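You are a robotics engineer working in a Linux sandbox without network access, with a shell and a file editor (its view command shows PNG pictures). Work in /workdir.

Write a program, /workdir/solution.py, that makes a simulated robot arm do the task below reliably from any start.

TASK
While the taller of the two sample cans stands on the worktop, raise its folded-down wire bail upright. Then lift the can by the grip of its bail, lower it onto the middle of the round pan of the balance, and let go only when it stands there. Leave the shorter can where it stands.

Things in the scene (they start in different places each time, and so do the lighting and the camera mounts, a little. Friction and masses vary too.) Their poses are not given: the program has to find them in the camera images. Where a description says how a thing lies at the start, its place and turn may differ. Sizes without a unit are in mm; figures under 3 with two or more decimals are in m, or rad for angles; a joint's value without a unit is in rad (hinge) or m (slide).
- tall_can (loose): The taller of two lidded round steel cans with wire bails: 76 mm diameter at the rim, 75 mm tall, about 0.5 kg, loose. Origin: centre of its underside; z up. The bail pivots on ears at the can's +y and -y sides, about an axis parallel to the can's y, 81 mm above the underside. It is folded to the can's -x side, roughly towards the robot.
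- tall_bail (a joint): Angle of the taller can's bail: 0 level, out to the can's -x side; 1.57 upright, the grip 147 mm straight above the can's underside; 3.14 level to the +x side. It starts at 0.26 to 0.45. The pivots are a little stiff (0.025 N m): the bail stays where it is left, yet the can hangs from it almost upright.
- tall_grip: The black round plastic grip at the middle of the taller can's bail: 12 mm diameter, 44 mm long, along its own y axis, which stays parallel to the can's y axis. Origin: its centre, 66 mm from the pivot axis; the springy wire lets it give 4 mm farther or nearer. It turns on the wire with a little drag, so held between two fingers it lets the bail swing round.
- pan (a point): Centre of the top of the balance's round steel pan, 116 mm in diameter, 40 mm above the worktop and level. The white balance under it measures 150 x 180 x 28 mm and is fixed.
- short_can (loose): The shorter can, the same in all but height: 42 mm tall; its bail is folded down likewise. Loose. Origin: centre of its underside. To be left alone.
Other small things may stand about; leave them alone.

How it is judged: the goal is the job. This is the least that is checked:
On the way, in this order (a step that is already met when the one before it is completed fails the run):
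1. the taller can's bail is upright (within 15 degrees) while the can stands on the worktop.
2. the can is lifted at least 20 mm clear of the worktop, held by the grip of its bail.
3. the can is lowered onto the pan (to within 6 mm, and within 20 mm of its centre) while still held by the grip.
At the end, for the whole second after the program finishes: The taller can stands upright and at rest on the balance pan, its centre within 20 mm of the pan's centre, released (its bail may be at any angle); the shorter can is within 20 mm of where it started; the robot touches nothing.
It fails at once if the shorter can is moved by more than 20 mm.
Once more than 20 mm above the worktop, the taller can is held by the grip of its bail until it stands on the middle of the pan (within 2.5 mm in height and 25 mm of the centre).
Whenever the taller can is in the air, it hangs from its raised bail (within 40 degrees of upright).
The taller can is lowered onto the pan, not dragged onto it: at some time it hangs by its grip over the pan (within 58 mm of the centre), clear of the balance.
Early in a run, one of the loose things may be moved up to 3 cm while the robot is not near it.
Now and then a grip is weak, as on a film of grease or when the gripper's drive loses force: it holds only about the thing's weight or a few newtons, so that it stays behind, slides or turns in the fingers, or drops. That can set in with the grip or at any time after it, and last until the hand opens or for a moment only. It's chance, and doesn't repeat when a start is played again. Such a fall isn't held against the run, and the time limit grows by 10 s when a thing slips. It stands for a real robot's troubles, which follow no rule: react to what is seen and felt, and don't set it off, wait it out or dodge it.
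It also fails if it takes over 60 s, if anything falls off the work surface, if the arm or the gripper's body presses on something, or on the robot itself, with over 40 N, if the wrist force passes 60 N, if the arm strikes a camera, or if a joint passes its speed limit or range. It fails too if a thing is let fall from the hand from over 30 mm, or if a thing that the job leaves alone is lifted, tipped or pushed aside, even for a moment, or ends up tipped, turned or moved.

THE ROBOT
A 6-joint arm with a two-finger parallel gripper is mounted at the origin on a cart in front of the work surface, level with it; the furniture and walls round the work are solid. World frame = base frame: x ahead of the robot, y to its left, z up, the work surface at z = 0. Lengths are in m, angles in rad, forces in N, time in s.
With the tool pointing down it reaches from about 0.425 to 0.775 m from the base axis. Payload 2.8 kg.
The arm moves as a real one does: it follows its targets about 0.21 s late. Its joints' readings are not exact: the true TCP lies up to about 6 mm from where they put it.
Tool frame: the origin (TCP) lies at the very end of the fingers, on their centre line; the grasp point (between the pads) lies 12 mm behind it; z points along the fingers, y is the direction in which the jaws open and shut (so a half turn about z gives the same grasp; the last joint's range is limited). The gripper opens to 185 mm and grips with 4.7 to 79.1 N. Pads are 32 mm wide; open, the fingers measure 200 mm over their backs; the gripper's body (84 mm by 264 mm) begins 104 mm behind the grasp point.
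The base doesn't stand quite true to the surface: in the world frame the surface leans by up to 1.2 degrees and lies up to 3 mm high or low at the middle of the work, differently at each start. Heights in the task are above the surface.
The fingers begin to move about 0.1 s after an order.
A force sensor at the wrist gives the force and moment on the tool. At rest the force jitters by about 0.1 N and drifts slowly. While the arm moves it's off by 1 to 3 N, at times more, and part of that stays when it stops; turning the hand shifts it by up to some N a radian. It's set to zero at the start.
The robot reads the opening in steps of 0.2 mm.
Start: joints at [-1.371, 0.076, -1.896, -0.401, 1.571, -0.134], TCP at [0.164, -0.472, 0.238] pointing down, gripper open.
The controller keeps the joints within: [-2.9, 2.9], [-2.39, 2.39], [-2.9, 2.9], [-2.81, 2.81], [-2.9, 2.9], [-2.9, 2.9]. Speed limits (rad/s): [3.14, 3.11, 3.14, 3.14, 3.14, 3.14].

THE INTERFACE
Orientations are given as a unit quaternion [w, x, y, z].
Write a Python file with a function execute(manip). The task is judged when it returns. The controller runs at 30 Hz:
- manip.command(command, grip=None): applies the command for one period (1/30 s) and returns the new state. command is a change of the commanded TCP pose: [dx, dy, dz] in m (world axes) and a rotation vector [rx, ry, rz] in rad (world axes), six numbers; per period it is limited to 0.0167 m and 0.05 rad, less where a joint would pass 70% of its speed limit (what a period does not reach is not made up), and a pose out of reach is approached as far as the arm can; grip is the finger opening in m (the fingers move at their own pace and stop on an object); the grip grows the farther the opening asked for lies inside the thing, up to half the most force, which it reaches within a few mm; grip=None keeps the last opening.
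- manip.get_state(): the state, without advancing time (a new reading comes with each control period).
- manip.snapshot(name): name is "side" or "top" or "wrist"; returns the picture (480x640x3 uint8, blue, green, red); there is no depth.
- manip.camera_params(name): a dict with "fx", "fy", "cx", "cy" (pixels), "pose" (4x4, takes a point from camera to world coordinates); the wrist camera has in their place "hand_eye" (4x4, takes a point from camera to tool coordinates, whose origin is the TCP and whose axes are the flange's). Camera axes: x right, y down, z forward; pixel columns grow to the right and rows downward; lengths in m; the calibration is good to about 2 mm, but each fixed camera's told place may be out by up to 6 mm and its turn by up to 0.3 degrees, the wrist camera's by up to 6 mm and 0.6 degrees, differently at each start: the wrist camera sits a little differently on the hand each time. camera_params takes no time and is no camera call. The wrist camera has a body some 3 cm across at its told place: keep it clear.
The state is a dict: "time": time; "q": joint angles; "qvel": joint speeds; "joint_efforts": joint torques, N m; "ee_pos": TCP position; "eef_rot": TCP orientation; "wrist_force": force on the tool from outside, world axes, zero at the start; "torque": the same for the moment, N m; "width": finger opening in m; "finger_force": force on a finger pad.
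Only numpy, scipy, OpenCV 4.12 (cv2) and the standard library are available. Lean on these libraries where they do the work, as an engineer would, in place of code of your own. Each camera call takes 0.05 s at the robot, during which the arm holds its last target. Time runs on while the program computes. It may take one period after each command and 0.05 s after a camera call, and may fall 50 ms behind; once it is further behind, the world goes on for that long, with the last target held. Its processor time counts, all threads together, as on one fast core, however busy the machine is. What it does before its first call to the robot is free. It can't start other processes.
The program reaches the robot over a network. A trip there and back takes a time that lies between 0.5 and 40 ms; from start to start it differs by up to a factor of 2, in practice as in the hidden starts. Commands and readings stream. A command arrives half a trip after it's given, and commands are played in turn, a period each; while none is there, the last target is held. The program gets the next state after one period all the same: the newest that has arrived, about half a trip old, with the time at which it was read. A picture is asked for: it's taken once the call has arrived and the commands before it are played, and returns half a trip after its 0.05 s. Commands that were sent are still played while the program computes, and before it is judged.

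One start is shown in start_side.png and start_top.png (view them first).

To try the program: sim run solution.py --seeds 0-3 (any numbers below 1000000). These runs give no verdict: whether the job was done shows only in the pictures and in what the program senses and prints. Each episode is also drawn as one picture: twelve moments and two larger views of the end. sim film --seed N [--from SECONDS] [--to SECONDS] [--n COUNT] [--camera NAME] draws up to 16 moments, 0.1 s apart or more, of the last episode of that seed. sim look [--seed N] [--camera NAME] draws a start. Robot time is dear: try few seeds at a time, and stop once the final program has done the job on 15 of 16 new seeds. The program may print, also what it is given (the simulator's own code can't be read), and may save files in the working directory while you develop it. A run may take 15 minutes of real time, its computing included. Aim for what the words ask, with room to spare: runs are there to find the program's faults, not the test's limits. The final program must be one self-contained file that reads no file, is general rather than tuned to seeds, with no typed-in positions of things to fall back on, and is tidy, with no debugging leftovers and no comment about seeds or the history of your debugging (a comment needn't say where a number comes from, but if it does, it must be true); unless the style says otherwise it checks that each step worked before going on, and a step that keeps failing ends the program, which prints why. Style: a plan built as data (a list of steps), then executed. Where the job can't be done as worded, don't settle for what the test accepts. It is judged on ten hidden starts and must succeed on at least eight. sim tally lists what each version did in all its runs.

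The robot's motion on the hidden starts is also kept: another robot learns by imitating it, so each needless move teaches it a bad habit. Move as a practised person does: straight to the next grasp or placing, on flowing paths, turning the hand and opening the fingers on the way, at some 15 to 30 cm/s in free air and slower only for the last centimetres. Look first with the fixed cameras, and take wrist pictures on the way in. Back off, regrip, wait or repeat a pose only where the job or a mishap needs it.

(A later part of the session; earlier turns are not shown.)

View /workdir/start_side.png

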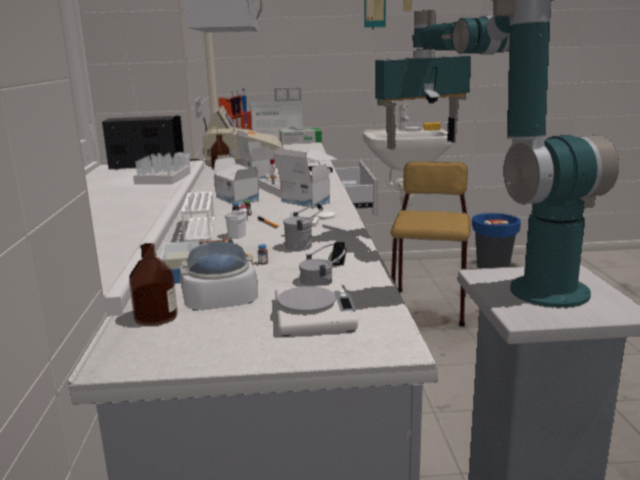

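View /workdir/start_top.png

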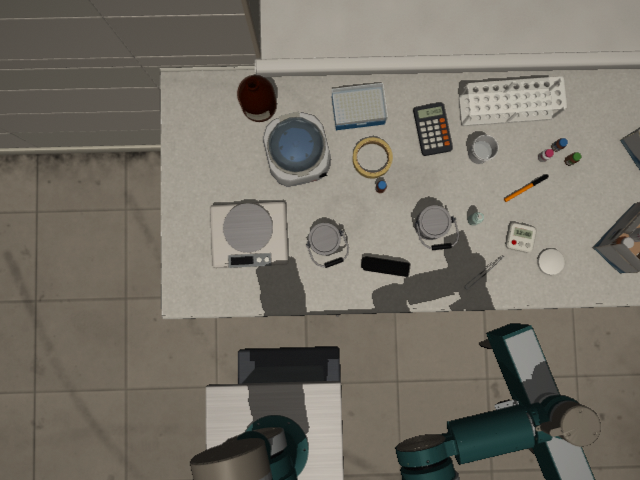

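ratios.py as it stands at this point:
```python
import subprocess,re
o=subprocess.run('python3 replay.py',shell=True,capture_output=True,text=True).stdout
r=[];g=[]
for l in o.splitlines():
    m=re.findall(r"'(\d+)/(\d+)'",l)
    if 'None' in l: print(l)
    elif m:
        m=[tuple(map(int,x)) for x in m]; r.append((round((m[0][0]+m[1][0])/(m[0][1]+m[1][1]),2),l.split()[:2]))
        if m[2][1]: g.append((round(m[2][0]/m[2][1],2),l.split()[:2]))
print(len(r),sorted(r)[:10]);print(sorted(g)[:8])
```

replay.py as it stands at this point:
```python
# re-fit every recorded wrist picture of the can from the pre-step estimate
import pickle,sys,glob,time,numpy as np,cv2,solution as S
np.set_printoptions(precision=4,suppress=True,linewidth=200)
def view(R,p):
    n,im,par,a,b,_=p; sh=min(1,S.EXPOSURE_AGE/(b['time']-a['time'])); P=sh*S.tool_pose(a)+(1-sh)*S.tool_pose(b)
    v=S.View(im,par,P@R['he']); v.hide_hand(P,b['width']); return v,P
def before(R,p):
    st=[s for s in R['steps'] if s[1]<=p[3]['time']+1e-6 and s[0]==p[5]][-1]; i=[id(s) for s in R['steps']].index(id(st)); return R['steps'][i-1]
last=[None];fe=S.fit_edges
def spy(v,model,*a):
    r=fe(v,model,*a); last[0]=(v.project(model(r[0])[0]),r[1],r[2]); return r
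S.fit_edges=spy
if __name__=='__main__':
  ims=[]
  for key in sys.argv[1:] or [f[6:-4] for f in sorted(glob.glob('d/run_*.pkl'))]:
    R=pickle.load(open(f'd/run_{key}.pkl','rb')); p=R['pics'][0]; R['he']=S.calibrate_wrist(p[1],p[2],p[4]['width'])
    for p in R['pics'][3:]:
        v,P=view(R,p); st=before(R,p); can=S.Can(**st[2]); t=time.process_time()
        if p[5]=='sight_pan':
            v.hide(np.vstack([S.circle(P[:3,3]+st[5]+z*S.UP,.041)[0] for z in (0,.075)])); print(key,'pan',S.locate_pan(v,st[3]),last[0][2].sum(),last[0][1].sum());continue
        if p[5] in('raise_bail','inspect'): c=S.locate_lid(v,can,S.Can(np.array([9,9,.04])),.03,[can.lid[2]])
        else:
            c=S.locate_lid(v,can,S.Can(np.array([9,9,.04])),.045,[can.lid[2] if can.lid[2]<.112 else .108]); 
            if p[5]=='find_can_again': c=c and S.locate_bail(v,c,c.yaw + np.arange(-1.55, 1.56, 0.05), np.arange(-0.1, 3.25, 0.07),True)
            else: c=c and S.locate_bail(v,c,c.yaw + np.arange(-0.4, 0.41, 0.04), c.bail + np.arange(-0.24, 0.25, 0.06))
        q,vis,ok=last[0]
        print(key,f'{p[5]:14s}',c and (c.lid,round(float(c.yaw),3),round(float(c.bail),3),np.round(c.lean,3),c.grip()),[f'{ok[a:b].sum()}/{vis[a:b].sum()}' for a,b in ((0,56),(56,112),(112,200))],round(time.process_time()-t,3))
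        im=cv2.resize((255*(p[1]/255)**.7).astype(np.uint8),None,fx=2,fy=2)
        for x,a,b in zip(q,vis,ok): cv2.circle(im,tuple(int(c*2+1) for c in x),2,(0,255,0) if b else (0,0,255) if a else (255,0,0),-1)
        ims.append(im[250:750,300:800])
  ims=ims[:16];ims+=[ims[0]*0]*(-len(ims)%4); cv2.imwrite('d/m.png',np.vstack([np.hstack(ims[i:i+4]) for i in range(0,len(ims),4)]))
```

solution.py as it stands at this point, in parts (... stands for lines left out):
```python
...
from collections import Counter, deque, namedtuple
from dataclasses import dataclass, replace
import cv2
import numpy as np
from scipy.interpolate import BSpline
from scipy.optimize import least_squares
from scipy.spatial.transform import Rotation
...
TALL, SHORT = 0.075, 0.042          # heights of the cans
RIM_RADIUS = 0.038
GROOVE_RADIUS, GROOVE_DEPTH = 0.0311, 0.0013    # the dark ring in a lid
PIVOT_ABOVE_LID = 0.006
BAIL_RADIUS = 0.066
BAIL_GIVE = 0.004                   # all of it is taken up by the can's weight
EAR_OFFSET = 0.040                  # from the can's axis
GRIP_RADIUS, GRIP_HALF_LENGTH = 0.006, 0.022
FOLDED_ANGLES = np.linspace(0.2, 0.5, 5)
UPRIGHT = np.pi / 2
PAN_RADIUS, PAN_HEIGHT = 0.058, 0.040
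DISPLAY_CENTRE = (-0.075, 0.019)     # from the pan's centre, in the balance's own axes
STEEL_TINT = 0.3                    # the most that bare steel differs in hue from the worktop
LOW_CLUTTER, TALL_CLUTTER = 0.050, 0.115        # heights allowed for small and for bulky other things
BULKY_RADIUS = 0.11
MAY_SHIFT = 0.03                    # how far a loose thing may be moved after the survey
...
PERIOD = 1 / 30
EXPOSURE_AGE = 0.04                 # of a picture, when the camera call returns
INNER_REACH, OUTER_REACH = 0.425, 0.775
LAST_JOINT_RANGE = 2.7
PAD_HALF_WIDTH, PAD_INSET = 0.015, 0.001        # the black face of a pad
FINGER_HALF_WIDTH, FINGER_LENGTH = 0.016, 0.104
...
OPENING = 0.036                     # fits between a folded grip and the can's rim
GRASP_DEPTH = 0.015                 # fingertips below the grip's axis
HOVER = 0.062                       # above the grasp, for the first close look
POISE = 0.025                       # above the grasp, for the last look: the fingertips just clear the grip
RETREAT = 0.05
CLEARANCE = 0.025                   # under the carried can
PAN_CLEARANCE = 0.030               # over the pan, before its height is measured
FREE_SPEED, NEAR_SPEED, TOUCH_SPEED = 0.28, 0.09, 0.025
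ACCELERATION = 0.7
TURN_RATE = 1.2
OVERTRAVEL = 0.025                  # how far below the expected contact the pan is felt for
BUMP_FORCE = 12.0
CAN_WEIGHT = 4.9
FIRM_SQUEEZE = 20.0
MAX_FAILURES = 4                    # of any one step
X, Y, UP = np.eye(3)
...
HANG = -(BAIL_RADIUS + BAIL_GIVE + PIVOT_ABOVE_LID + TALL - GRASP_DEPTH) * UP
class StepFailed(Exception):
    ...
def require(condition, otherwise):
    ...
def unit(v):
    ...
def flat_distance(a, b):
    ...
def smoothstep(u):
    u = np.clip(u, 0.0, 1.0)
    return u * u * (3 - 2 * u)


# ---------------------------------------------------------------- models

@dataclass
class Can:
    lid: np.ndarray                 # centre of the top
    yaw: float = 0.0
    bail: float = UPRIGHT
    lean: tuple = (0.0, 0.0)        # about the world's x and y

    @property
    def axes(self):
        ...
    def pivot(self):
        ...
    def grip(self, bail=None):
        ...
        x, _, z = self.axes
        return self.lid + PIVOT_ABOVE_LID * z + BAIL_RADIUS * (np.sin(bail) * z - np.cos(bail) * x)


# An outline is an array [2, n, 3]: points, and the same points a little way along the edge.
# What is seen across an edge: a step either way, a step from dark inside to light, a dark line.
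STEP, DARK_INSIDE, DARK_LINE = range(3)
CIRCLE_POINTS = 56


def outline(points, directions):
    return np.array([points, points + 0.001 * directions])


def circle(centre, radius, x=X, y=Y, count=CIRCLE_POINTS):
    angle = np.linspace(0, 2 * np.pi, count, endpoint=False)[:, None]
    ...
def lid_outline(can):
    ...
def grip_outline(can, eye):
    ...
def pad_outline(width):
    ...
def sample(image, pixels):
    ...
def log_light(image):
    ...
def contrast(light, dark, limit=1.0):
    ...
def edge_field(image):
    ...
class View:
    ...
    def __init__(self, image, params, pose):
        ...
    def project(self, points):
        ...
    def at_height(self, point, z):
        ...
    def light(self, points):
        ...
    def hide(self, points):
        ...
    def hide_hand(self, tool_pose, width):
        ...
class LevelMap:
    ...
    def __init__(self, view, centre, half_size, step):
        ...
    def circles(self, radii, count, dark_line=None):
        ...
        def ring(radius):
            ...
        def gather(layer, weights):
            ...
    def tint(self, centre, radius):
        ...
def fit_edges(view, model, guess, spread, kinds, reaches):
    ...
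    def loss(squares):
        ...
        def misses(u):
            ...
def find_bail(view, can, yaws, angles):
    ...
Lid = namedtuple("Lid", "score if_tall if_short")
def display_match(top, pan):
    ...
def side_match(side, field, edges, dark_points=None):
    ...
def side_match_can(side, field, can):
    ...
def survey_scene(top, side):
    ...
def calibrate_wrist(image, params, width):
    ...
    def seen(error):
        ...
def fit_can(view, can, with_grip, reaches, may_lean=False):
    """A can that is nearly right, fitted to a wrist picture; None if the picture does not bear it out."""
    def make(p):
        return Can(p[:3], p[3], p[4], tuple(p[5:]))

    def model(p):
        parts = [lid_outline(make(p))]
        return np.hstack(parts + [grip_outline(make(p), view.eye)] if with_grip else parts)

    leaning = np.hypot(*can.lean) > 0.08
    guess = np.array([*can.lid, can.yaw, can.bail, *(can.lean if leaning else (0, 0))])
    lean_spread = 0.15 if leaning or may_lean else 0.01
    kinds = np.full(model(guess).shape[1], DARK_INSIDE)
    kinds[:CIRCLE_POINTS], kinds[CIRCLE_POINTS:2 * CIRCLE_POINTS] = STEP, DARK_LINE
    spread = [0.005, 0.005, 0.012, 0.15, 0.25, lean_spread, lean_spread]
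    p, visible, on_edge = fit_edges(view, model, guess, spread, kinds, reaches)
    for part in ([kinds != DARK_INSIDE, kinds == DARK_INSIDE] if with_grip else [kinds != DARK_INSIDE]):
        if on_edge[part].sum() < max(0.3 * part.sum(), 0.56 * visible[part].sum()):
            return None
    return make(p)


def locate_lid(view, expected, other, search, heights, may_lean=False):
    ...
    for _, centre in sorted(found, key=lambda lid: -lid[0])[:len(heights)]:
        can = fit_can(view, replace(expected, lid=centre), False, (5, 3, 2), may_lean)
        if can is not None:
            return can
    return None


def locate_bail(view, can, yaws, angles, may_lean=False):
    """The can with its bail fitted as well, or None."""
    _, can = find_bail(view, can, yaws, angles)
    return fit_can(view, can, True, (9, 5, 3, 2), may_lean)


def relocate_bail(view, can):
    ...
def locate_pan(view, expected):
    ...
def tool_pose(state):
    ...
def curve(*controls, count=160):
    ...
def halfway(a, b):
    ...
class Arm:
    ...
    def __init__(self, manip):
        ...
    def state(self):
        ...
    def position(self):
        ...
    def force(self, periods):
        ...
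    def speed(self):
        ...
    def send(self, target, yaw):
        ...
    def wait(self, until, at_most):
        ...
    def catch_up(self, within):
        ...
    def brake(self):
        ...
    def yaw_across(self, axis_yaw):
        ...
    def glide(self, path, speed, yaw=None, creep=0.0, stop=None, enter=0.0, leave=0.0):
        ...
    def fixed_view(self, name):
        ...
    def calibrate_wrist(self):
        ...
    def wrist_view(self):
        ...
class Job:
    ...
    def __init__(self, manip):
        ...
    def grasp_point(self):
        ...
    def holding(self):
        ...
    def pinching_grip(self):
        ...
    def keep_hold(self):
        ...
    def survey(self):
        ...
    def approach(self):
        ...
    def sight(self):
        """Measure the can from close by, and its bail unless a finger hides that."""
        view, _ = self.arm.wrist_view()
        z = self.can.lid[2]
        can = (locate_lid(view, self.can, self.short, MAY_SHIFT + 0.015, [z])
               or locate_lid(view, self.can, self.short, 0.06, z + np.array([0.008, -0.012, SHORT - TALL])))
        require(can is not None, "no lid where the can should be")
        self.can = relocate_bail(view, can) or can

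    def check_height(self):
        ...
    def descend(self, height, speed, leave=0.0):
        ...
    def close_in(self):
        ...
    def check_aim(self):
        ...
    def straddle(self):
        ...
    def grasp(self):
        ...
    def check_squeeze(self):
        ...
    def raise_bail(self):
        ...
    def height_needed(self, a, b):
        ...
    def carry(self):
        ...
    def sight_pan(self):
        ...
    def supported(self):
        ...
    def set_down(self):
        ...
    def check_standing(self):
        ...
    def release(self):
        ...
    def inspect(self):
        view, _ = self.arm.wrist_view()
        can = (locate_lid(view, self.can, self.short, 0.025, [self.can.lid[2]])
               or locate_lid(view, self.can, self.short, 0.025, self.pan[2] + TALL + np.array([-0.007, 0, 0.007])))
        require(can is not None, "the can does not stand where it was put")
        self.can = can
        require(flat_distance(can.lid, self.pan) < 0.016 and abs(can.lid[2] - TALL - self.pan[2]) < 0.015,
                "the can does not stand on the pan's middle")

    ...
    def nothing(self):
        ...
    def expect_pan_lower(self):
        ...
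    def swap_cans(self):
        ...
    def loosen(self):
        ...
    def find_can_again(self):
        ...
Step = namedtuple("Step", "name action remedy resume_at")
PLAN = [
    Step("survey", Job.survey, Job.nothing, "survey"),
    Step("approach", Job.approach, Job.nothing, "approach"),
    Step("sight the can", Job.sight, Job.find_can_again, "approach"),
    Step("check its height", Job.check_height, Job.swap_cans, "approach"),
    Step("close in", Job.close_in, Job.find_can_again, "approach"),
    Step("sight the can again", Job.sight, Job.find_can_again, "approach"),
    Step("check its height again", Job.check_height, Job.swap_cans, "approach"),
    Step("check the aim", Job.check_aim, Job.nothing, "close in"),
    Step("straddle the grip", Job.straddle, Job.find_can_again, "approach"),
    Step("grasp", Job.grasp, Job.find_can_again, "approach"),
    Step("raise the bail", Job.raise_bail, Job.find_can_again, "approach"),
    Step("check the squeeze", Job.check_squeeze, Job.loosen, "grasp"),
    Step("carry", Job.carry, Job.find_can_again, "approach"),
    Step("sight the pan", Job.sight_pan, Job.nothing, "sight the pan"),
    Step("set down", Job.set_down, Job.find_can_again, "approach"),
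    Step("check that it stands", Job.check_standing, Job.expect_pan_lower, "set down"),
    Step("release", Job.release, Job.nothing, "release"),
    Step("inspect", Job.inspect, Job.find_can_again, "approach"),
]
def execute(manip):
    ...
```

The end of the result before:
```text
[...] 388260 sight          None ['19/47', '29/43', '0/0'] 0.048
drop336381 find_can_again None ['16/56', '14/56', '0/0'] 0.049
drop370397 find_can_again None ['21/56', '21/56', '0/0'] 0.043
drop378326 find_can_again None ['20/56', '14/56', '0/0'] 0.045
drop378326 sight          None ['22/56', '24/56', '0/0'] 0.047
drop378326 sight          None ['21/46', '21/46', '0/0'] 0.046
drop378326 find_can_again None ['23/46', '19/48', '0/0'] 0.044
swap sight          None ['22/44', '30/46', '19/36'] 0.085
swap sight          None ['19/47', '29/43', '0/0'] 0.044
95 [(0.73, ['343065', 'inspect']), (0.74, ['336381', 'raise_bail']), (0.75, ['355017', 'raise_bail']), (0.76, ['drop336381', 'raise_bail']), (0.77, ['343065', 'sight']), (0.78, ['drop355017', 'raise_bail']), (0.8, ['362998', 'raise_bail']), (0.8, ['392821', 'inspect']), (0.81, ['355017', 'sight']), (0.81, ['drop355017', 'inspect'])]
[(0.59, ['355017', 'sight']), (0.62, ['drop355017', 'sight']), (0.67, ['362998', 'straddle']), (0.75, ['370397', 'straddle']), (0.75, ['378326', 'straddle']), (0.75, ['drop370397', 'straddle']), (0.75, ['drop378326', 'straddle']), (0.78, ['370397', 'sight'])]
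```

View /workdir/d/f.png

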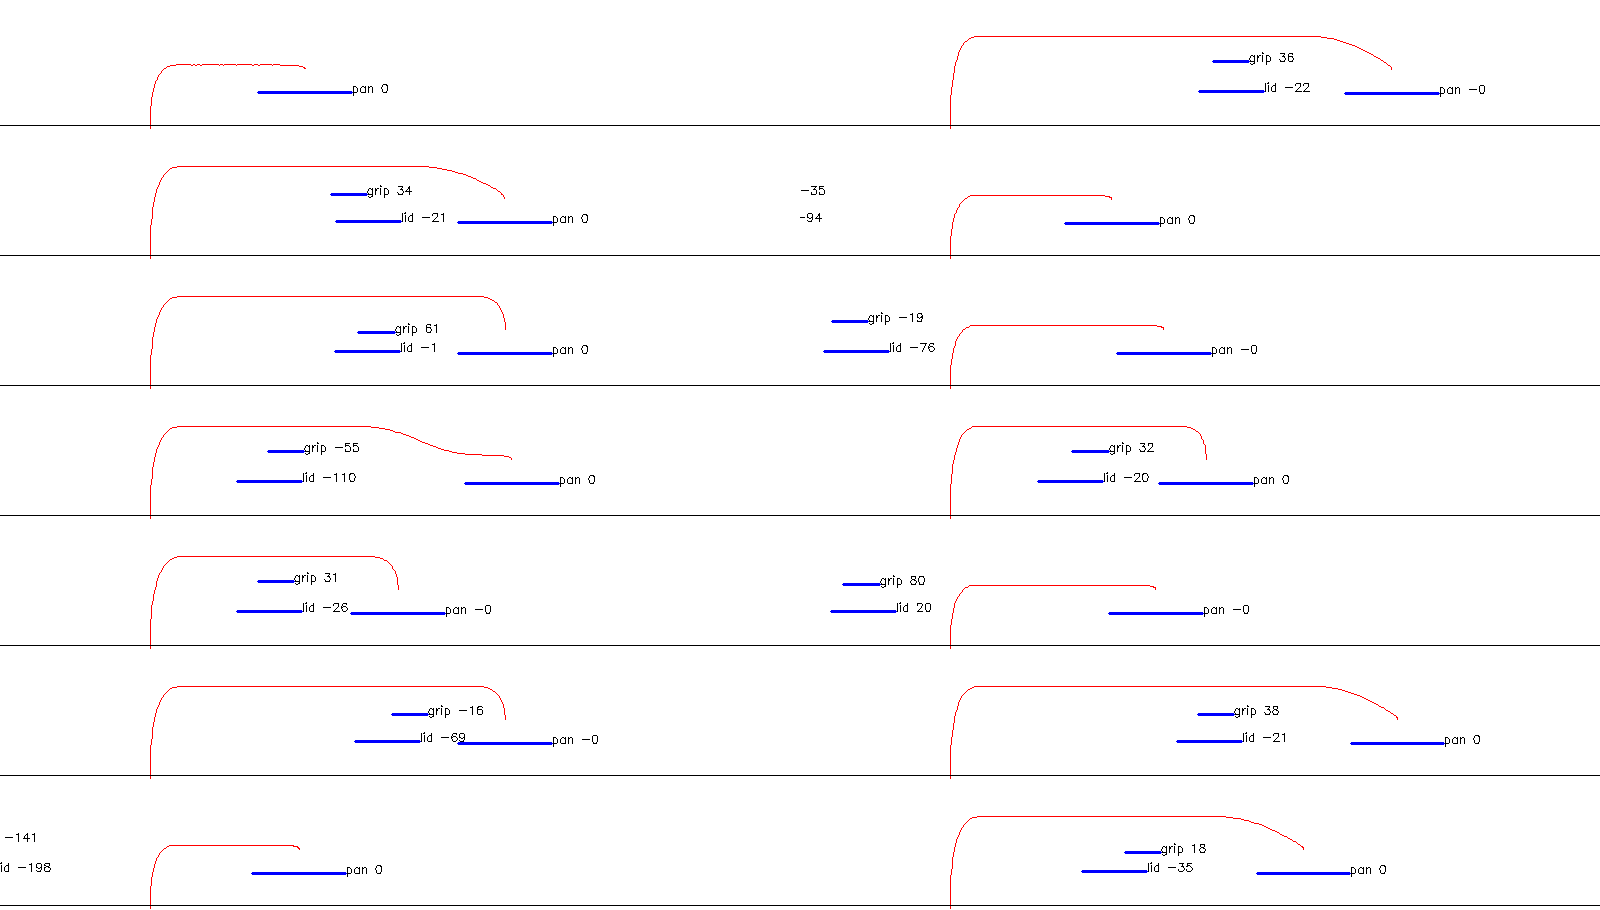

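```bash
cd /workdir; python3 - <<'E'
s=open('solution.py').read()
def rep(a,b):
    global s
    assert s.count(a)==1,(a,s.count(a)); s=s.replace(a,b)
rep("    lean: tuple = (0.0, 0.0)        # about the world's x and y\n","    lean: tuple = (0.0, 0.0)        # about the world's x and y\n    match: float = 0.0              # share of the lid's visible outline that lay on edges when it was fitted\n")
a=s.index('    for part in ([kinds');b=s.index('def locate_bail')
s=s[:a]+'''
    def match(part):
        return on_edge[part].sum() / max(visible[part].sum(), 0.5 * part.sum())

    lid_match = match(kinds != DARK_INSIDE)
    if lid_match < FAIR_MATCH or (with_grip and match(kinds == DARK_INSIDE) < FAIR_MATCH):
        return None
    return replace(make(p), match=lid_match)


def locate_lid(view, expected, other, search, heights, may_lean=False):
    """The can whose lid is within search of where it is expected, near one of the heights; or None.

    The heights are tried in turn until one fits well. A lid at the place of the other can is passed over.
    """
    half = search + RIM_RADIUS
    cans = []
    for z in heights:
        level = LevelMap(view, np.array([*expected.lid[:2], z]), (half, half), 0.0012)
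        centres = [centre for _, centre in level.circles([GROOVE_RADIUS, RIM_RADIUS], 2, GROOVE_RADIUS)
                   if flat_distance(view.at_height(centre, other.lid[2]), other.lid) > RIM_RADIUS]
        can = fit_can(view, replace(expected, lid=centres[0]), False, (5, 3, 2), may_lean) if centres else None
        if can is not None:
            cans.append(can)
            if can.match > GOOD_MATCH:
                break
    return max(cans, key=lambda can: can.match, default=None)


'''+s[b:]
rep("CIRCLE_POINTS = 56\n","CIRCLE_POINTS = 56\nFAIR_MATCH, GOOD_MATCH = 0.55, 0.7  # shares of an outline that must lie on edges\n")
rep('''        z = self.can.lid[2]
        can = (locate_lid(view, self.can, self.short, MAY_SHIFT + 0.015, [z])
               or locate_lid(view, self.can, self.short, 0.06, z + np.array([0.008, -0.012, SHORT - TALL])))
''','''        heights = self.can.lid[2] + np.array([-0.003, -0.015, 0.008, SHORT - TALL])
        can = locate_lid(view, self.can, self.short, MAY_SHIFT + 0.018, heights)
''')
rep('''        can = (locate_lid(view, self.can, self.short, 0.025, [self.can.lid[2]])
               or locate_lid(view, self.can, self.short, 0.025, self.pan[2] + TALL + np.array([-0.007, 0, 0.007])))
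''','''        can = locate_lid(view, self.can, self.short, 0.025, self.can.lid[2] + np.array([0, -0.01, 0.01]))
''')
open('solution.py','w').write(s)
E
sed -i 's/c=S.locate_lid(v,can,S.Can(np.array(\[9,9,.04\])),.045,\[can.lid\[2\] if can.lid\[2\]<.112 else .108\])/c=S.locate_lid(v,can,S.Can(np.array([9,9,.04])),.048,can.lid[2]+np.array([-.003,-.015,.008,-.033]))/' replay.py; python3 replay.py swap | head -3;  python3 ratios.py | tail -2; cat solution.py
```

```text
swap sight          (array([ 0.4998, -0.1423,  0.0341]), -0.044, 0.423, array([0.001, 0.003]), array([ 0.4398, -0.1396,  0.0674])) ['43/46', '48/49', '36/36'] 0.22
swap sight          (array([ 0.4995, -0.1431,  0.0362]), -0.046, 0.421, array([-0.001,  0.004]), array([ 0.4394, -0.1403,  0.0694])) ['40/43', '43/43', '36/36'] 0.214
swap sight          (array([ 0.4993, -0.143 ,  0.0365]), -0.047, 0.418, array([-0.   ,  0.005]), array([ 0.4392, -0.1401,  0.0695])) ['37/40', '40/40', '36/36'] 0.079
105 [(0.62, ['378326', 'find_can_again']), (0.62, ['drop378326', 'find_can_again']), (0.64, ['378326', 'sight']), (0.64, ['drop378326', 'sight']), (0.73, ['343065', 'inspect']), (0.74, ['336381', 'raise_bail']), (0.75, ['355017', 'raise_bail']), (0.76, ['drop336381', 'raise_bail']), (0.77, ['343065', 'sight']), (0.78, ['drop355017', 'raise_bail'])]
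[(0.59, ['355017', 'sight']), (0.65, ['drop355017', 'sight']), (0.67, ['362998', 'straddle']), (0.75, ['370397', 'straddle']), (0.75, ['drop370397', 'straddle']), (0.78, ['370397', 'sight']), (0.78, ['378326', 'straddle']), (0.78, ['drop370397', 'sight'])]
"""Raise the taller can's bail, carry the can by its grip and stand it on the balance pan.

The fixed cameras find the cans and the pan; the wrist camera, calibrated against the
fingers, refines each goal on the way in. The job is the list PLAN, run by execute().
Lengths are in m, angles in rad, forces in N.
"""
from collections import Counter, deque, namedtuple
from dataclasses import dataclass, replace

import cv2
import numpy as np
from scipy.interpolate import BSpline
from scipy.optimize import least_squares
from scipy.spatial.transform import Rotation

cv2.setNumThreads(1)

# Things
TALL, SHORT = 0.075, 0.042          # heights of the cans
RIM_RADIUS = 0.038
GROOVE_RADIUS, GROOVE_DEPTH = 0.0311, 0.0013    # the dark ring in a lid
PIVOT_ABOVE_LID = 0.006
BAIL_RADIUS = 0.066
BAIL_GIVE = 0.004                   # all of it is taken up by the can's weight
EAR_OFFSET = 0.040                  # from the can's axis
GRIP_RADIUS, GRIP_HALF_LENGTH = 0.006, 0.022
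FOLDED_ANGLES = np.linspace(0.2, 0.5, 5)
UPRIGHT = np.pi / 2
PAN_RADIUS, PAN_HEIGHT = 0.058, 0.040
DISPLAY_CENTRE = (-0.075, 0.019)     # from the pan's centre, in the balance's own axes
STEEL_TINT = 0.3                    # the most that bare steel differs in hue from the worktop
LOW_CLUTTER, TALL_CLUTTER = 0.050, 0.115        # heights allowed for small and for bulky other things
BULKY_RADIUS = 0.11
MAY_SHIFT = 0.03                    # how far a loose thing may be moved after the survey

# Robot
PERIOD = 1 / 30
EXPOSURE_AGE = 0.04                 # of a picture, when the camera call returns
INNER_REACH, OUTER_REACH = 0.425, 0.775
LAST_JOINT_RANGE = 2.7
PAD_HALF_WIDTH, PAD_INSET = 0.015, 0.001        # the black face of a pad
FINGER_HALF_WIDTH, FINGER_LENGTH = 0.016, 0.104

# Handling
OPENING = 0.036                     # fits between a folded grip and the can's rim
GRASP_DEPTH = 0.015                 # fingertips below the grip's axis
HOVER = 0.062                       # above the grasp, for the first close look
POISE = 0.025                       # above the grasp, for the last look: the fingertips just clear the grip
RETREAT = 0.05
CLEARANCE = 0.025                   # under the carried can
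PAN_CLEARANCE = 0.030               # over the pan, before its height is measured
FREE_SPEED, NEAR_SPEED, TOUCH_SPEED = 0.28, 0.09, 0.025
ACCELERATION = 0.7
TURN_RATE = 1.2
OVERTRAVEL = 0.025                  # how far below the expected contact the pan is felt for
BUMP_FORCE = 12.0
CAN_WEIGHT = 4.9
FIRM_SQUEEZE = 20.0
MAX_FAILURES = 4                    # of any one step

X, Y, UP = np.eye(3)
# From the TCP to the underside of the hanging can
HANG = -(BAIL_RADIUS + BAIL_GIVE + PIVOT_ABOVE_LID + TALL - GRASP_DEPTH) * UP


class StepFailed(Exception):
    """A step did not have the effect it was meant to have."""


def require(condition, otherwise):
    if not condition:
        raise StepFailed(otherwise)


def unit(v):
    return v / np.maximum(np.linalg.norm(v, axis=-1, keepdims=True), 1e-12)


def flat_distance(a, b):
    return float(np.hypot(*(a - b)[:2]))


def smoothstep(u):
    u = np.clip(u, 0.0, 1.0)
    return u * u * (3 - 2 * u)


# ---------------------------------------------------------------- models

@dataclass
class Can:
    lid: np.ndarray                 # centre of the top
    yaw: float = 0.0
    bail: float = UPRIGHT
    lean: tuple = (0.0, 0.0)        # about the world's x and y
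    match: float = 0.0              # share of the lid's visible outline that lay on edges when it was fitted

    @property
    def axes(self):
        """The can's x, y and z axes, as rows."""
        return (cv2.Rodrigues(np.array([*self.lean, 0.0]))[0] @ cv2.Rodrigues(self.yaw * UP)[0]).T

    @property
    def pivot(self):
        return self.lid + PIVOT_ABOVE_LID * self.axes[2]

    def grip(self, bail=None):
        """Centre of the grip, now or at the given bail angles."""
        bail = np.asarray(self.bail if bail is None else bail)[..., None]
        x, _, z = self.axes
        return self.lid + PIVOT_ABOVE_LID * z + BAIL_RADIUS * (np.sin(bail) * z - np.cos(bail) * x)


# An outline is an array [2, n, 3]: points, and the same points a little way along the edge.
# What is seen across an edge: a step either way, a step from dark inside to light, a dark line.
STEP, DARK_INSIDE, DARK_LINE = range(3)
CIRCLE_POINTS = 56
FAIR_MATCH, GOOD_MATCH = 0.55, 0.7  # shares of an outline that must lie on edges


def outline(points, directions):
    return np.array([points, points + 0.001 * directions])


def circle(centre, radius, x=X, y=Y, count=CIRCLE_POINTS):
    angle = np.linspace(0, 2 * np.pi, count, endpoint=False)[:, None]
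    return outline(centre + radius * (np.cos(angle) * x + np.sin(angle) * y),
                   np.cos(angle) * y - np.sin(angle) * x)


def lid_outline(can):
    x, y, z = can.axes
    return np.hstack([circle(can.lid, RIM_RADIUS, x, y),
                      circle(can.lid - GROOVE_DEPTH * z, GROOVE_RADIUS, x, y)])


def grip_outline(can, eye):
    """The sides and ends of the grip as seen from eye."""
    centre, axis = can.grip(), can.axes[1]
    sight = centre - eye
    across = unit(np.cross(axis, sight))
    away = np.cross(across, axis)
    along = np.linspace(-0.8, 0.8, 12)[:, None] * GRIP_HALF_LENGTH
    turn = np.array([-0.8, -0.65, -0.5, 0.5, 0.65, 0.8])[:, None]
    parts = []
    for side in (-1, 1):
        parts.append(outline(centre + along * axis + side * GRIP_RADIUS * across, side * axis))
        bulge = -np.sign(side * (sight @ axis) + GRIP_HALF_LENGTH) * away
        end = GRIP_RADIUS * (np.sin(turn) * across + np.cos(turn) * bulge)
        parts.append(outline(centre + side * GRIP_HALF_LENGTH * axis + end, -side * across))
    return np.hstack(parts)


def pad_outline(width):
    """The pads' edges that stand out against the background, in the tool frame."""
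    parts = []
    for side in (-1, 1):
        tip = np.array([0.0, side * width / 2, -PAD_INSET])
        parts += [outline(tip + np.linspace(-0.012, 0.012, 14)[:, None] * X, side * X),
                  outline(tip - PAD_HALF_WIDTH * X - np.linspace(0.004, 0.025, 8)[:, None] * UP, side * UP),
                  outline(tip + PAD_HALF_WIDTH * X + np.linspace(0.001, 0.002, 4)[:, None] * side * Y, Y)]
    return np.hstack(parts)


# ---------------------------------------------------------------- pictures

def sample(image, pixels):
    """Interpolated values of a one-channel image at pixels[..., 2]."""
    grid = pixels.reshape(-1, pixels.shape[-2], 2).astype(np.float32)
    values = cv2.remap(image, grid, None, cv2.INTER_LINEAR, borderMode=cv2.BORDER_REPLICATE)
    return values.reshape(pixels.shape[:-1])


def log_light(image):
    """Brightness on a scale on which shadows leave contrasts as they are."""
    return cv2.log(image.astype(np.float32) + 12)


def contrast(light, dark, limit=1.0):
    return np.nan_to_num(np.clip(light - dark, 0, limit))


def edge_field(image):
    """Direction of the edge at each pixel as a doubled-angle vector: length 1 on any clear edge."""
    light = log_light(image)
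    gx, gy = (cv2.Sobel(light, -1, dx, 1 - dx, scale=1 / 8) for dx in (1, 0))
    xx, yy, xy = (cv2.GaussianBlur(cv2.transform(product, np.full((1, 3), 1 / 3)), (5, 5), 0.8)
                  for product in (gx * gx, gy * gy, gx * gy))
    energy = xx + yy + 0.009 ** 2
    return (xx - yy) / energy, 2 * xy / energy


class View:
    """A picture with the camera that took it."""

    def __init__(self, image, params, pose):
        self.image, self.eye = image, pose[:3, 3]
        self.intrinsics = np.array([[params["fx"], 0, params["cx"]], [0, params["fy"], params["cy"]], [0, 0, 1]])
        self.matrix = self.intrinsics @ np.linalg.inv(pose)[:3]
        self.grey = cv2.GaussianBlur(cv2.cvtColor(image, cv2.COLOR_BGR2GRAY).astype(np.float32), (5, 5), 0.7)
        self.hidden = np.zeros(self.grey.shape, np.uint8)

    def project(self, points):
        h = points @ self.matrix[:, :3].T + self.matrix[:, 3]
        return h[..., :2] / h[..., 2:]

    def at_height(self, point, z):
        """The point at height z that is seen where the given one is."""
        return self.eye + (point - self.eye) * (z - self.eye[2]) / (point[2] - self.eye[2])

    def light(self, points):
        """Log brightness at the points; NaN where they are hidden."""
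        pixels = self.project(points)
        return np.where(sample(self.hidden, pixels), np.nan, log_light(sample(self.grey, pixels)))

    def hide(self, points):
        """Mark the convex hull of the points as covered."""
        cv2.fillConvexPoly(self.hidden, cv2.convexHull(self.project(points).astype(np.int32)), 1)

    def hide_hand(self, tool_pose, width):
        """Mark the parts of a wrist picture that the fingers and the gripper's body cover."""
        rotation, tcp = tool_pose[:3, :3], tool_pose[:3, 3]
        half = FINGER_HALF_WIDTH + 0.001
        for side in (-1, 1):
            finger = np.array([[x, side * (width / 2 + y), z] for x in (-half, half)
                               for z, thickness in ((0.001, 0.009), (-FINGER_LENGTH, 0.015))
                               for y in (-0.001, thickness)])
            self.hide(finger @ rotation.T + tcp)
        self.hidden[int(self.project(rotation @ [half, 0, -FINGER_LENGTH] + tcp)[1]):] = 1


class LevelMap:
    """Part of a picture redrawn on a level plane, to search for level circles of known size."""

    def __init__(self, view, centre, half_size, step):
        self.step, self.corner = step, centre - np.array([*half_size, 0])
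        size = tuple(int(2 * half / step) for half in half_size)
        to_world = np.vstack([np.column_stack([step * X, step * Y, self.corner]), UP])
        self.image, hidden = (cv2.warpPerspective(layer, view.matrix @ to_world, size,
                                                  flags=cv2.INTER_LINEAR | cv2.WARP_INVERSE_MAP,
                                                  borderMode=cv2.BORDER_REPLICATE)
                              for layer in (view.image, view.hidden))
        self.in_view = hidden == 0
        self.field = [part * self.in_view for part in edge_field(self.image)]

    def circles(self, radii, count, dark_line=None):
        """The best centres for concentric circles, as (share of the outline seen, centre).

        If dark_line is the radius of a thin dark ring, its share is added to the score.
        """
        n = int(max(radii) / self.step) + 3
        y, x = np.mgrid[-n:n + 1, -n:n + 1].astype(np.float32)

        def ring(radius):
            weights = np.exp(-(np.hypot(x, y) - radius / self.step) ** 2)
            return weights / weights.sum()

        def gather(layer, weights):
            return cv2.filter2D(layer, -1, weights, borderType=cv2.BORDER_CONSTANT)

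        kernel = sum(map(ring, radii)) / len(radii) * np.exp(2j * np.arctan2(y, x))
        score = gather(self.field[0], kernel.real) + gather(self.field[1], kernel.imag)
        if dark_line is not None:
            light = log_light(cv2.cvtColor(self.image, cv2.COLOR_BGR2GRAY))
            lines = cv2.morphologyEx(light, cv2.MORPH_BLACKHAT, np.ones((5, 5), np.uint8))
            score += gather(np.clip(lines / 0.06, 0, 1) * self.in_view, ring(dark_line))
        found = []
        for _ in range(count):
            _, best, _, cell = cv2.minMaxLoc(score)
            found.append((best, self.corner + self.step * np.array([*cell, 0])))
            cv2.circle(score, cell, n, -1.0, -1)
        return found

    def tint(self, centre, radius):
        """How far the hue along a circle is from that of the map as a whole."""
        ring = np.zeros(self.image.shape[:2], np.uint8)
        cell = np.round((centre - self.corner)[:2] / self.step).astype(int)
        cv2.circle(ring, cell.tolist(), int(radius / self.step), 1, 2)
        usual = np.median(self.image[::8, ::8].reshape(-1, 3), axis=0)
        return np.ptp(np.log((np.array(cv2.mean(self.image, ring)[:3]) + 5) / (usual + 5)))


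def fit_edges(view, model, guess, spread, kinds, reaches):
    """Adjust the parameters of an outline until it lies on the picture's edges.

    model(parameters) gives the outline; spread is how well the guess is known; each pass
    looks one of reaches (pixels) to either side. Returns the parameters and, for each
    point of the outline, whether it is in view and whether it lies on an edge.
    """
    guess, spread, kinds = np.array(guess, float), np.array(spread, float), np.array(kinds)[:, None]
    rows = np.arange(len(kinds))
    change = np.zeros(len(guess))

    def loss(squares):
        """Cauchy for the edge points, which may be outliers; plain squares for the pull of the guess."""
        weight = 1 / (1 + squares)
        rho = np.array([np.log1p(squares), weight, np.zeros_like(weight)])
        rho[0, -len(guess):], rho[1, -len(guess):] = squares[-len(guess):], 1
        return rho

    for reach in reaches:
        points, ahead = view.project(model(guess + change * spread))
        normals = unit((ahead - points)[:, ::-1] * [1, -1])
        offsets = np.arange(-reach - 3, reach + 3.1, 0.5)
        profile = sample(view.grey, points[:, None] + offsets[:, None] * normals[:, None])
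        offsets = offsets[6:-6]
        rise = profile[:, 8:-4] - profile[:, 4:-8]
        dip = np.minimum(profile[:, :-12], profile[:, 12:]) - profile[:, 6:-6]
        response = np.select([kinds == STEP, kinds == DARK_INSIDE], [np.abs(rise), rise], dip)
        inner = response[:, 1:-1]
        peaks = inner * ((inner >= response[:, :-2]) & (inner > response[:, 2:]))
        leeway = np.where(kinds == DARK_INSIDE, reach, min(reach, 3))   # faint edges have stronger neighbours
        peaks *= np.abs(offsets[1:-1]) < 1.5 * leeway
        k = np.argmax(peaks * np.exp(-0.5 * (offsets[1:-1] / leeway) ** 2), axis=1)
        before, top, after = (response[rows, k + i] for i in range(3))
        shift = offsets[k + 1] + 0.25 * (after - before) / np.maximum(2 * top - before - after, 1e-6)
< truncated lines 322-604 >
...ACCELERATION / (bend + 1e-6)), TURN_RATE / (np.abs(np.gradient(yaws, along)) + 1e-6))
        limit = np.minimum(limit, np.where(along > length - creep, TOUCH_SPEED, speed))
        limit[-1] = leave
        braking = np.minimum.accumulate((limit ** 2 + 2 * ACCELERATION * along)[::-1])[::-1] - 2 * ACCELERATION * along
        done, v = 0.0, enter
        while done < length:
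            allowed = np.sqrt(max(np.interp(done + v * PERIOD / 2, along, braking), 0.0))
            v = max(min(v + ACCELERATION * PERIOD, allowed), 0.01)
            done = min(done + v * PERIOD, length)
            self.send(np.array([np.interp(done, along, axis) for axis in path.T]), np.interp(done, along, yaws))
            if stop is not None and stop():
                return True
        return False

    def fixed_view(self, name):
        params = self.manip.camera_params(name)
        return View(self.manip.snapshot(name), params, np.array(params["pose"]))

    def calibrate_wrist(self):
        self.hand_eye = calibrate_wrist(self.manip.snapshot("wrist"), self.wrist, self.state["width"])

    def wrist_view(self):
        """A wrist picture, placed where the hand was when it was taken; also gives that TCP position."""
        before = self.manip.get_state()
        image = self.manip.snapshot("wrist")
        after = self.manip.get_state()
        self.readings.append(after)
        share = min(1.0, EXPOSURE_AGE / max(after["time"] - before["time"], 1e-3))
        pose = share * tool_pose(before) + (1 - share) * tool_pose(after)
        view = View(image, self.wrist, pose @ self.hand_eye)
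        view.hide_hand(pose, after["width"])
        return view, pose[:3, 3]


# ---------------------------------------------------------------- the job

class Job:
    """What is known about the scene, and the steps that act on it."""

    def __init__(self, manip):
        self.arm = Arm(manip)
        self.can = self.short = self.pan = self.bulky = None
        self.worktop = None         # its height where the can stood, once the wrist camera has seen it
        self.loaded_force = None    # upward force on the wrist while the can hangs

    def grasp_point(self):
        return self.can.grip() - GRASP_DEPTH * UP

    def holding(self):
        return self.arm.state["width"] > 0.002

    def pinching_grip(self):
        return abs(self.arm.state["width"] - 2 * GRIP_RADIUS) < 0.004

    def keep_hold(self):
        """Stop condition for moves with the can: none, but losing it fails the step."""
        if not self.holding():
            self.can = replace(self.can, lid=self.arm.position + HANG + TALL * UP)
            raise StepFailed("the grip slipped out of the fingers")
        return False

    def survey(self):
        self.arm.calibrate_wrist()
        top, side = self.arm.fixed_view("top"), self.arm.fixed_view("side")
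        self.can, self.short, self.pan, self.bulky = survey_scene(top, side)

    def approach(self):
        """Come in over the grip, with the hand turned to it and the fingers nearly shut."""
        arm = self.arm
        hover = self.grasp_point() + HOVER * UP
        above = hover + min(0.05, 0.25 * flat_distance(arm.target, hover)) * UP
        arm.opening = OPENING
        arm.glide(curve(arm.target, halfway(arm.target, above), above, hover), FREE_SPEED,
                  arm.yaw_across(self.can.yaw), leave=1.5 * NEAR_SPEED)

    def sight(self):
        """Measure the can from close by, and its bail unless a finger hides that."""
        view, _ = self.arm.wrist_view()
        heights = self.can.lid[2] + np.array([-0.003, -0.015, 0.008, SHORT - TALL])
        can = locate_lid(view, self.can, self.short, MAY_SHIFT + 0.018, heights)
        require(can is not None, "no lid where the can should be")
        self.can = relocate_bail(view, can) or can

    def check_height(self):
        require(self.can.lid[2] > SHORT + 0.35 * (TALL - SHORT), "this is the shorter can")

    def descend(self, height, speed, leave=0.0):
        """Move over the grasp point first, then down to the given height above it."""
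        arm, goal = self.arm, self.grasp_point() + height * UP
        over = np.array([*goal[:2], max(goal[2], 0.7 * arm.target[2] + 0.3 * goal[2])])
        before = arm.force(5)
        bumped = arm.glide(curve(arm.target, over, goal), speed, arm.yaw_across(self.can.yaw),
                           stop=lambda: np.linalg.norm(arm.force(2) - before) > BUMP_FORCE,
                           enter=min(arm.speed(), speed), leave=leave)
        require(not bumped, "the fingers met something on the way down")
        arm.catch_up(0.016)

    def close_in(self):
        self.descend(POISE, 1.5 * NEAR_SPEED, leave=NEAR_SPEED)

    def check_aim(self):
        arm = self.arm
        require(flat_distance(arm.target, self.grasp_point()) < 0.007
                and abs(arm.yaw_across(self.can.yaw) - arm.yaw) < 0.12, "the grip is not below the fingers")

    def straddle(self):
        """Lower the open fingers to either side of the grip."""
        arm = self.arm
        arm.wait(lambda: flat_distance(arm.position, self.grasp_point()) < 0.009, 0.4)
        self.descend(0.0, NEAR_SPEED)
        view, _ = arm.wrist_view()
        can = fit_can(view, self.can, True, (6, 3, 2)) or relocate_bail(view, self.can)
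        require(can is not None and flat_distance(can.grip(), arm.target) < 0.008,
                "the grip is not between the fingers")
        self.can = can
        if self.worktop is None:
            self.worktop = can.lid[2] - TALL
            self.pan[2] = self.worktop + PAN_HEIGHT

    def grasp(self):
        arm = self.arm
        if np.linalg.norm(arm.target - self.grasp_point()) > 0.004:
            arm.glide(curve(arm.target, self.grasp_point()), NEAR_SPEED)
            arm.catch_up(0.004)
        arm.opening = 0.0
        arm.wait(lambda: arm.state["finger_force"] > FIRM_SQUEEZE or not self.holding(), 0.6)
        require(self.pinching_grip(), "the fingers did not close on the grip")

    def check_squeeze(self):
        require(self.arm.state["finger_force"] > FIRM_SQUEEZE, "the fingers squeeze too weakly")

    def raise_bail(self):
        """Swing the grip round the pivots until it is straight above them."""
        arm, can = self.arm, self.can
        x, _, z = can.axes
        upright = np.arctan2(z[2], -x[2])
        arc = can.grip(np.linspace(can.bail, upright, 60))
        arm.glide(arc + arm.target - arc[0], NEAR_SPEED, stop=lambda: not self.holding())
        arm.catch_up(0.012)
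        view, _ = arm.wrist_view()
        require(self.holding(), "the grip slipped out of the fingers")
        can = fit_can(view, can, False, (6, 3, 2)) or can
        self.can = replace(can, bail=upright)
        require(flat_distance(arm.position, can.pivot) < BAIL_RADIUS * np.sin(np.radians(10)),
                "the bail is not upright")

    def height_needed(self, a, b):
        """How high above the worktop the can's underside must pass on the straight way from a to b."""
        way = np.linspace(a, b, 40)[:, :2]
        things = [(self.short.lid, EAR_OFFSET + 0.01 + MAY_SHIFT, SHORT + 2 * PIVOT_ABOVE_LID),
                  (self.short.grip(), GRIP_HALF_LENGTH + 0.02 + MAY_SHIFT,
                   self.short.grip(FOLDED_ANGLES[-1])[2] - self.short.lid[2] + SHORT + GRIP_RADIUS)]
        things += [(centre, BULKY_RADIUS, TALL_CLUTTER) for centre in self.bulky]
        tops = [LOW_CLUTTER]
        for centre, radius, top in things:
            nearest = np.linalg.norm(way - centre[:2], axis=1).min()
            left_behind = nearest >= flat_distance(self.can.lid, centre) - 0.002 and nearest > RIM_RADIUS + radius / 2
            if nearest < radius + RIM_RADIUS and not left_behind:
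                tops.append(top)
        return max(tops) + CLEARANCE

    def carry(self):
        """Lift the can and take it to just above the pan, in one arch no higher than the things below it need."""
        arm = self.arm
        start, end = arm.target, self.pan - HANG + PAN_CLEARANCE * UP
        distance = flat_distance(start, end)
        if distance < PAN_RADIUS:
            controls = [np.array([*start[:2], max(start[2], end[2]) + 0.005])]
        else:
            stations = curve(start, halfway(start, end), end, count=max(4, round(distance / 0.07) + 1))
            controls = [np.array([*station[:2], max(end[2] + 0.005, self.worktop - HANG[2]
                                                    + self.height_needed(stations[max(i - 1, 0)], end))])
                        for i, station in enumerate(stations)]
        arm.glide(curve(start, *controls, end), FREE_SPEED, stop=self.keep_hold, leave=NEAR_SPEED / 2)
        arm.catch_up(0.025)
        self.keep_hold()
        self.loaded_force = arm.force(20)[2]

    def sight_pan(self):
        """Measure the pan past the hanging can; where it does not show, the top camera's place stands."""
        view, tcp = self.arm.wrist_view()
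        underside = tcp + HANG
        view.hide(np.vstack([circle(underside + z * UP, RIM_RADIUS + 0.003)[0] for z in (0, TALL)]))
        pan = locate_pan(view, self.pan)
        if pan is not None:
            self.pan = pan

    def supported(self):
        """Whether most of the can's weight has left the wrist."""
        self.keep_hold()
        return self.arm.force(3)[2] - self.loaded_force > 0.65 * CAN_WEIGHT

    def set_down(self):
        """Lower the can until the pan takes its weight."""
        arm = self.arm
        contact = self.pan - HANG
        over = np.array([*contact[:2], arm.target[2] - 0.005])
        if arm.glide(curve(arm.target, over, contact - OVERTRAVEL * UP), NEAR_SPEED,
                     creep=OVERTRAVEL + 0.008, stop=self.supported, enter=TOUCH_SPEED):
            # The lagging arm runs on into the give of the bail; hold it in the middle of that.
            arm.send(np.array([*arm.target[:2], arm.position[2] - BAIL_GIVE / 2]), arm.yaw)
        arm.wait(self.keep_hold, 0.1)
        self.can = replace(self.can, lid=arm.position + HANG + (TALL + BAIL_GIVE) * UP)
        require(self.pinching_grip(), "the grip slipped out of the fingers")

    def check_standing(self):
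        require(self.supported(), "the can still hangs from the hand")

    def release(self):
        arm = self.arm
        arm.opening = OPENING
        require(arm.wait(lambda: arm.state["width"] > 2 * GRIP_RADIUS + 0.008, 1.0), "the fingers do not open")
        arm.glide(curve(arm.target, arm.target + RETREAT * UP), 2 * NEAR_SPEED)
        arm.catch_up(0.012)

    def inspect(self):
        view, _ = self.arm.wrist_view()
        can = locate_lid(view, self.can, self.short, 0.025, self.can.lid[2] + np.array([0, -0.01, 0.01]))
        require(can is not None, "the can does not stand where it was put")
        self.can = can
        require(flat_distance(can.lid, self.pan) < 0.016 and abs(can.lid[2] - TALL - self.pan[2]) < 0.015,
                "the can does not stand on the pan's middle")

    # Remedies, run after a step has failed

    def nothing(self):
        """The step is simply tried again."""

    def expect_pan_lower(self):
        self.pan[2] = min(self.pan[2], (self.arm.target + HANG)[2])

    def swap_cans(self):
        self.can, self.short = replace(self.short, lid=self.short.lid + (TALL - SHORT) * UP), self.can

    def loosen(self):
        """Open the fingers where they are, to grip afresh."""
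        self.arm.opening = OPENING
        self.arm.wait(lambda: self.arm.state["width"] > 2 * GRIP_RADIUS + 0.008, 1.0)

    def find_can_again(self):
        """Open the fingers, rise clear of the bail and search round the can's last known place."""
        arm = self.arm
        arm.opening = OPENING
        arm.brake()
        self.loosen()
        upright = Can(self.can.lid * [1, 1, 0], self.can.yaw)
        near_pan = flat_distance(upright.lid, self.pan) < 0.15
        heights = (self.worktop or 0.0) + TALL + (np.array([0, 0.5, 1]) * PAN_HEIGHT if near_pan else np.zeros(1))
        clear = max(arm.target[2], upright.grip()[2] + min(self.can.lid[2], heights[-1]) - GRASP_DEPTH + RETREAT)
        for viewpoint, search in ((np.array([*arm.target[:2], clear]), 0.06), (upright.lid + (clear + 0.04) * UP, 0.12)):
            arm.glide(curve(arm.target, viewpoint), 2 * NEAR_SPEED)
            arm.catch_up(0.008)
            view, _ = arm.wrist_view()
            for may_lean in (False, True):
                can = locate_lid(view, upright, self.short, search, heights, may_lean)
                can = can and locate_bail(view, can, can.yaw + np.arange(-1.55, 1.56, 0.05),
                                          np.arange(-0.1, 3.25, 0.07), may_lean)
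                if can is not None:
                    self.can = can
                    return
        raise StepFailed("the can is not standing anywhere near the hand")


Step = namedtuple("Step", "name action remedy resume_at")

PLAN = [
    Step("survey", Job.survey, Job.nothing, "survey"),
    Step("approach", Job.approach, Job.nothing, "approach"),
    Step("sight the can", Job.sight, Job.find_can_again, "approach"),
    Step("check its height", Job.check_height, Job.swap_cans, "approach"),
    Step("close in", Job.close_in, Job.find_can_again, "approach"),
    Step("sight the can again", Job.sight, Job.find_can_again, "approach"),
    Step("check its height again", Job.check_height, Job.swap_cans, "approach"),
    Step("check the aim", Job.check_aim, Job.nothing, "close in"),
    Step("straddle the grip", Job.straddle, Job.find_can_again, "approach"),
    Step("grasp", Job.grasp, Job.find_can_again, "approach"),
    Step("raise the bail", Job.raise_bail, Job.find_can_again, "approach"),
    Step("check the squeeze", Job.check_squeeze, Job.loosen, "grasp"),
    Step("carry", Job.carry, Job.find_can_again, "approach"),
    Step("sight the pan", Job.sight_pan, Job.nothing, "sight the pan"),
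    Step("set down", Job.set_down, Job.find_can_again, "approach"),
    Step("check that it stands", Job.check_standing, Job.expect_pan_lower, "set down"),
    Step("release", Job.release, Job.nothing, "release"),
    Step("inspect", Job.inspect, Job.find_can_again, "approach"),
]


def execute(manip):
    job = Job(manip)
    names = [step.name for step in PLAN]
    failures = Counter()
    index = 0
    while index < len(PLAN):
        step = PLAN[index]
        try:
            step.action(job)
            index += 1
        except StepFailed as failure:
            failures[step.name] += 1
            print(f"'{step.name}' failed: {failure}")
            try:
                require(failures[step.name] < MAX_FAILURES, f"'{step.name}' keeps failing: {failure}")
                step.remedy(job)
            except StepFailed as reason:
                print(f"Giving up: {reason}")
                return
            index = names.index(step.resume_at)
    print("Done: the taller can stands on the pan.")
```

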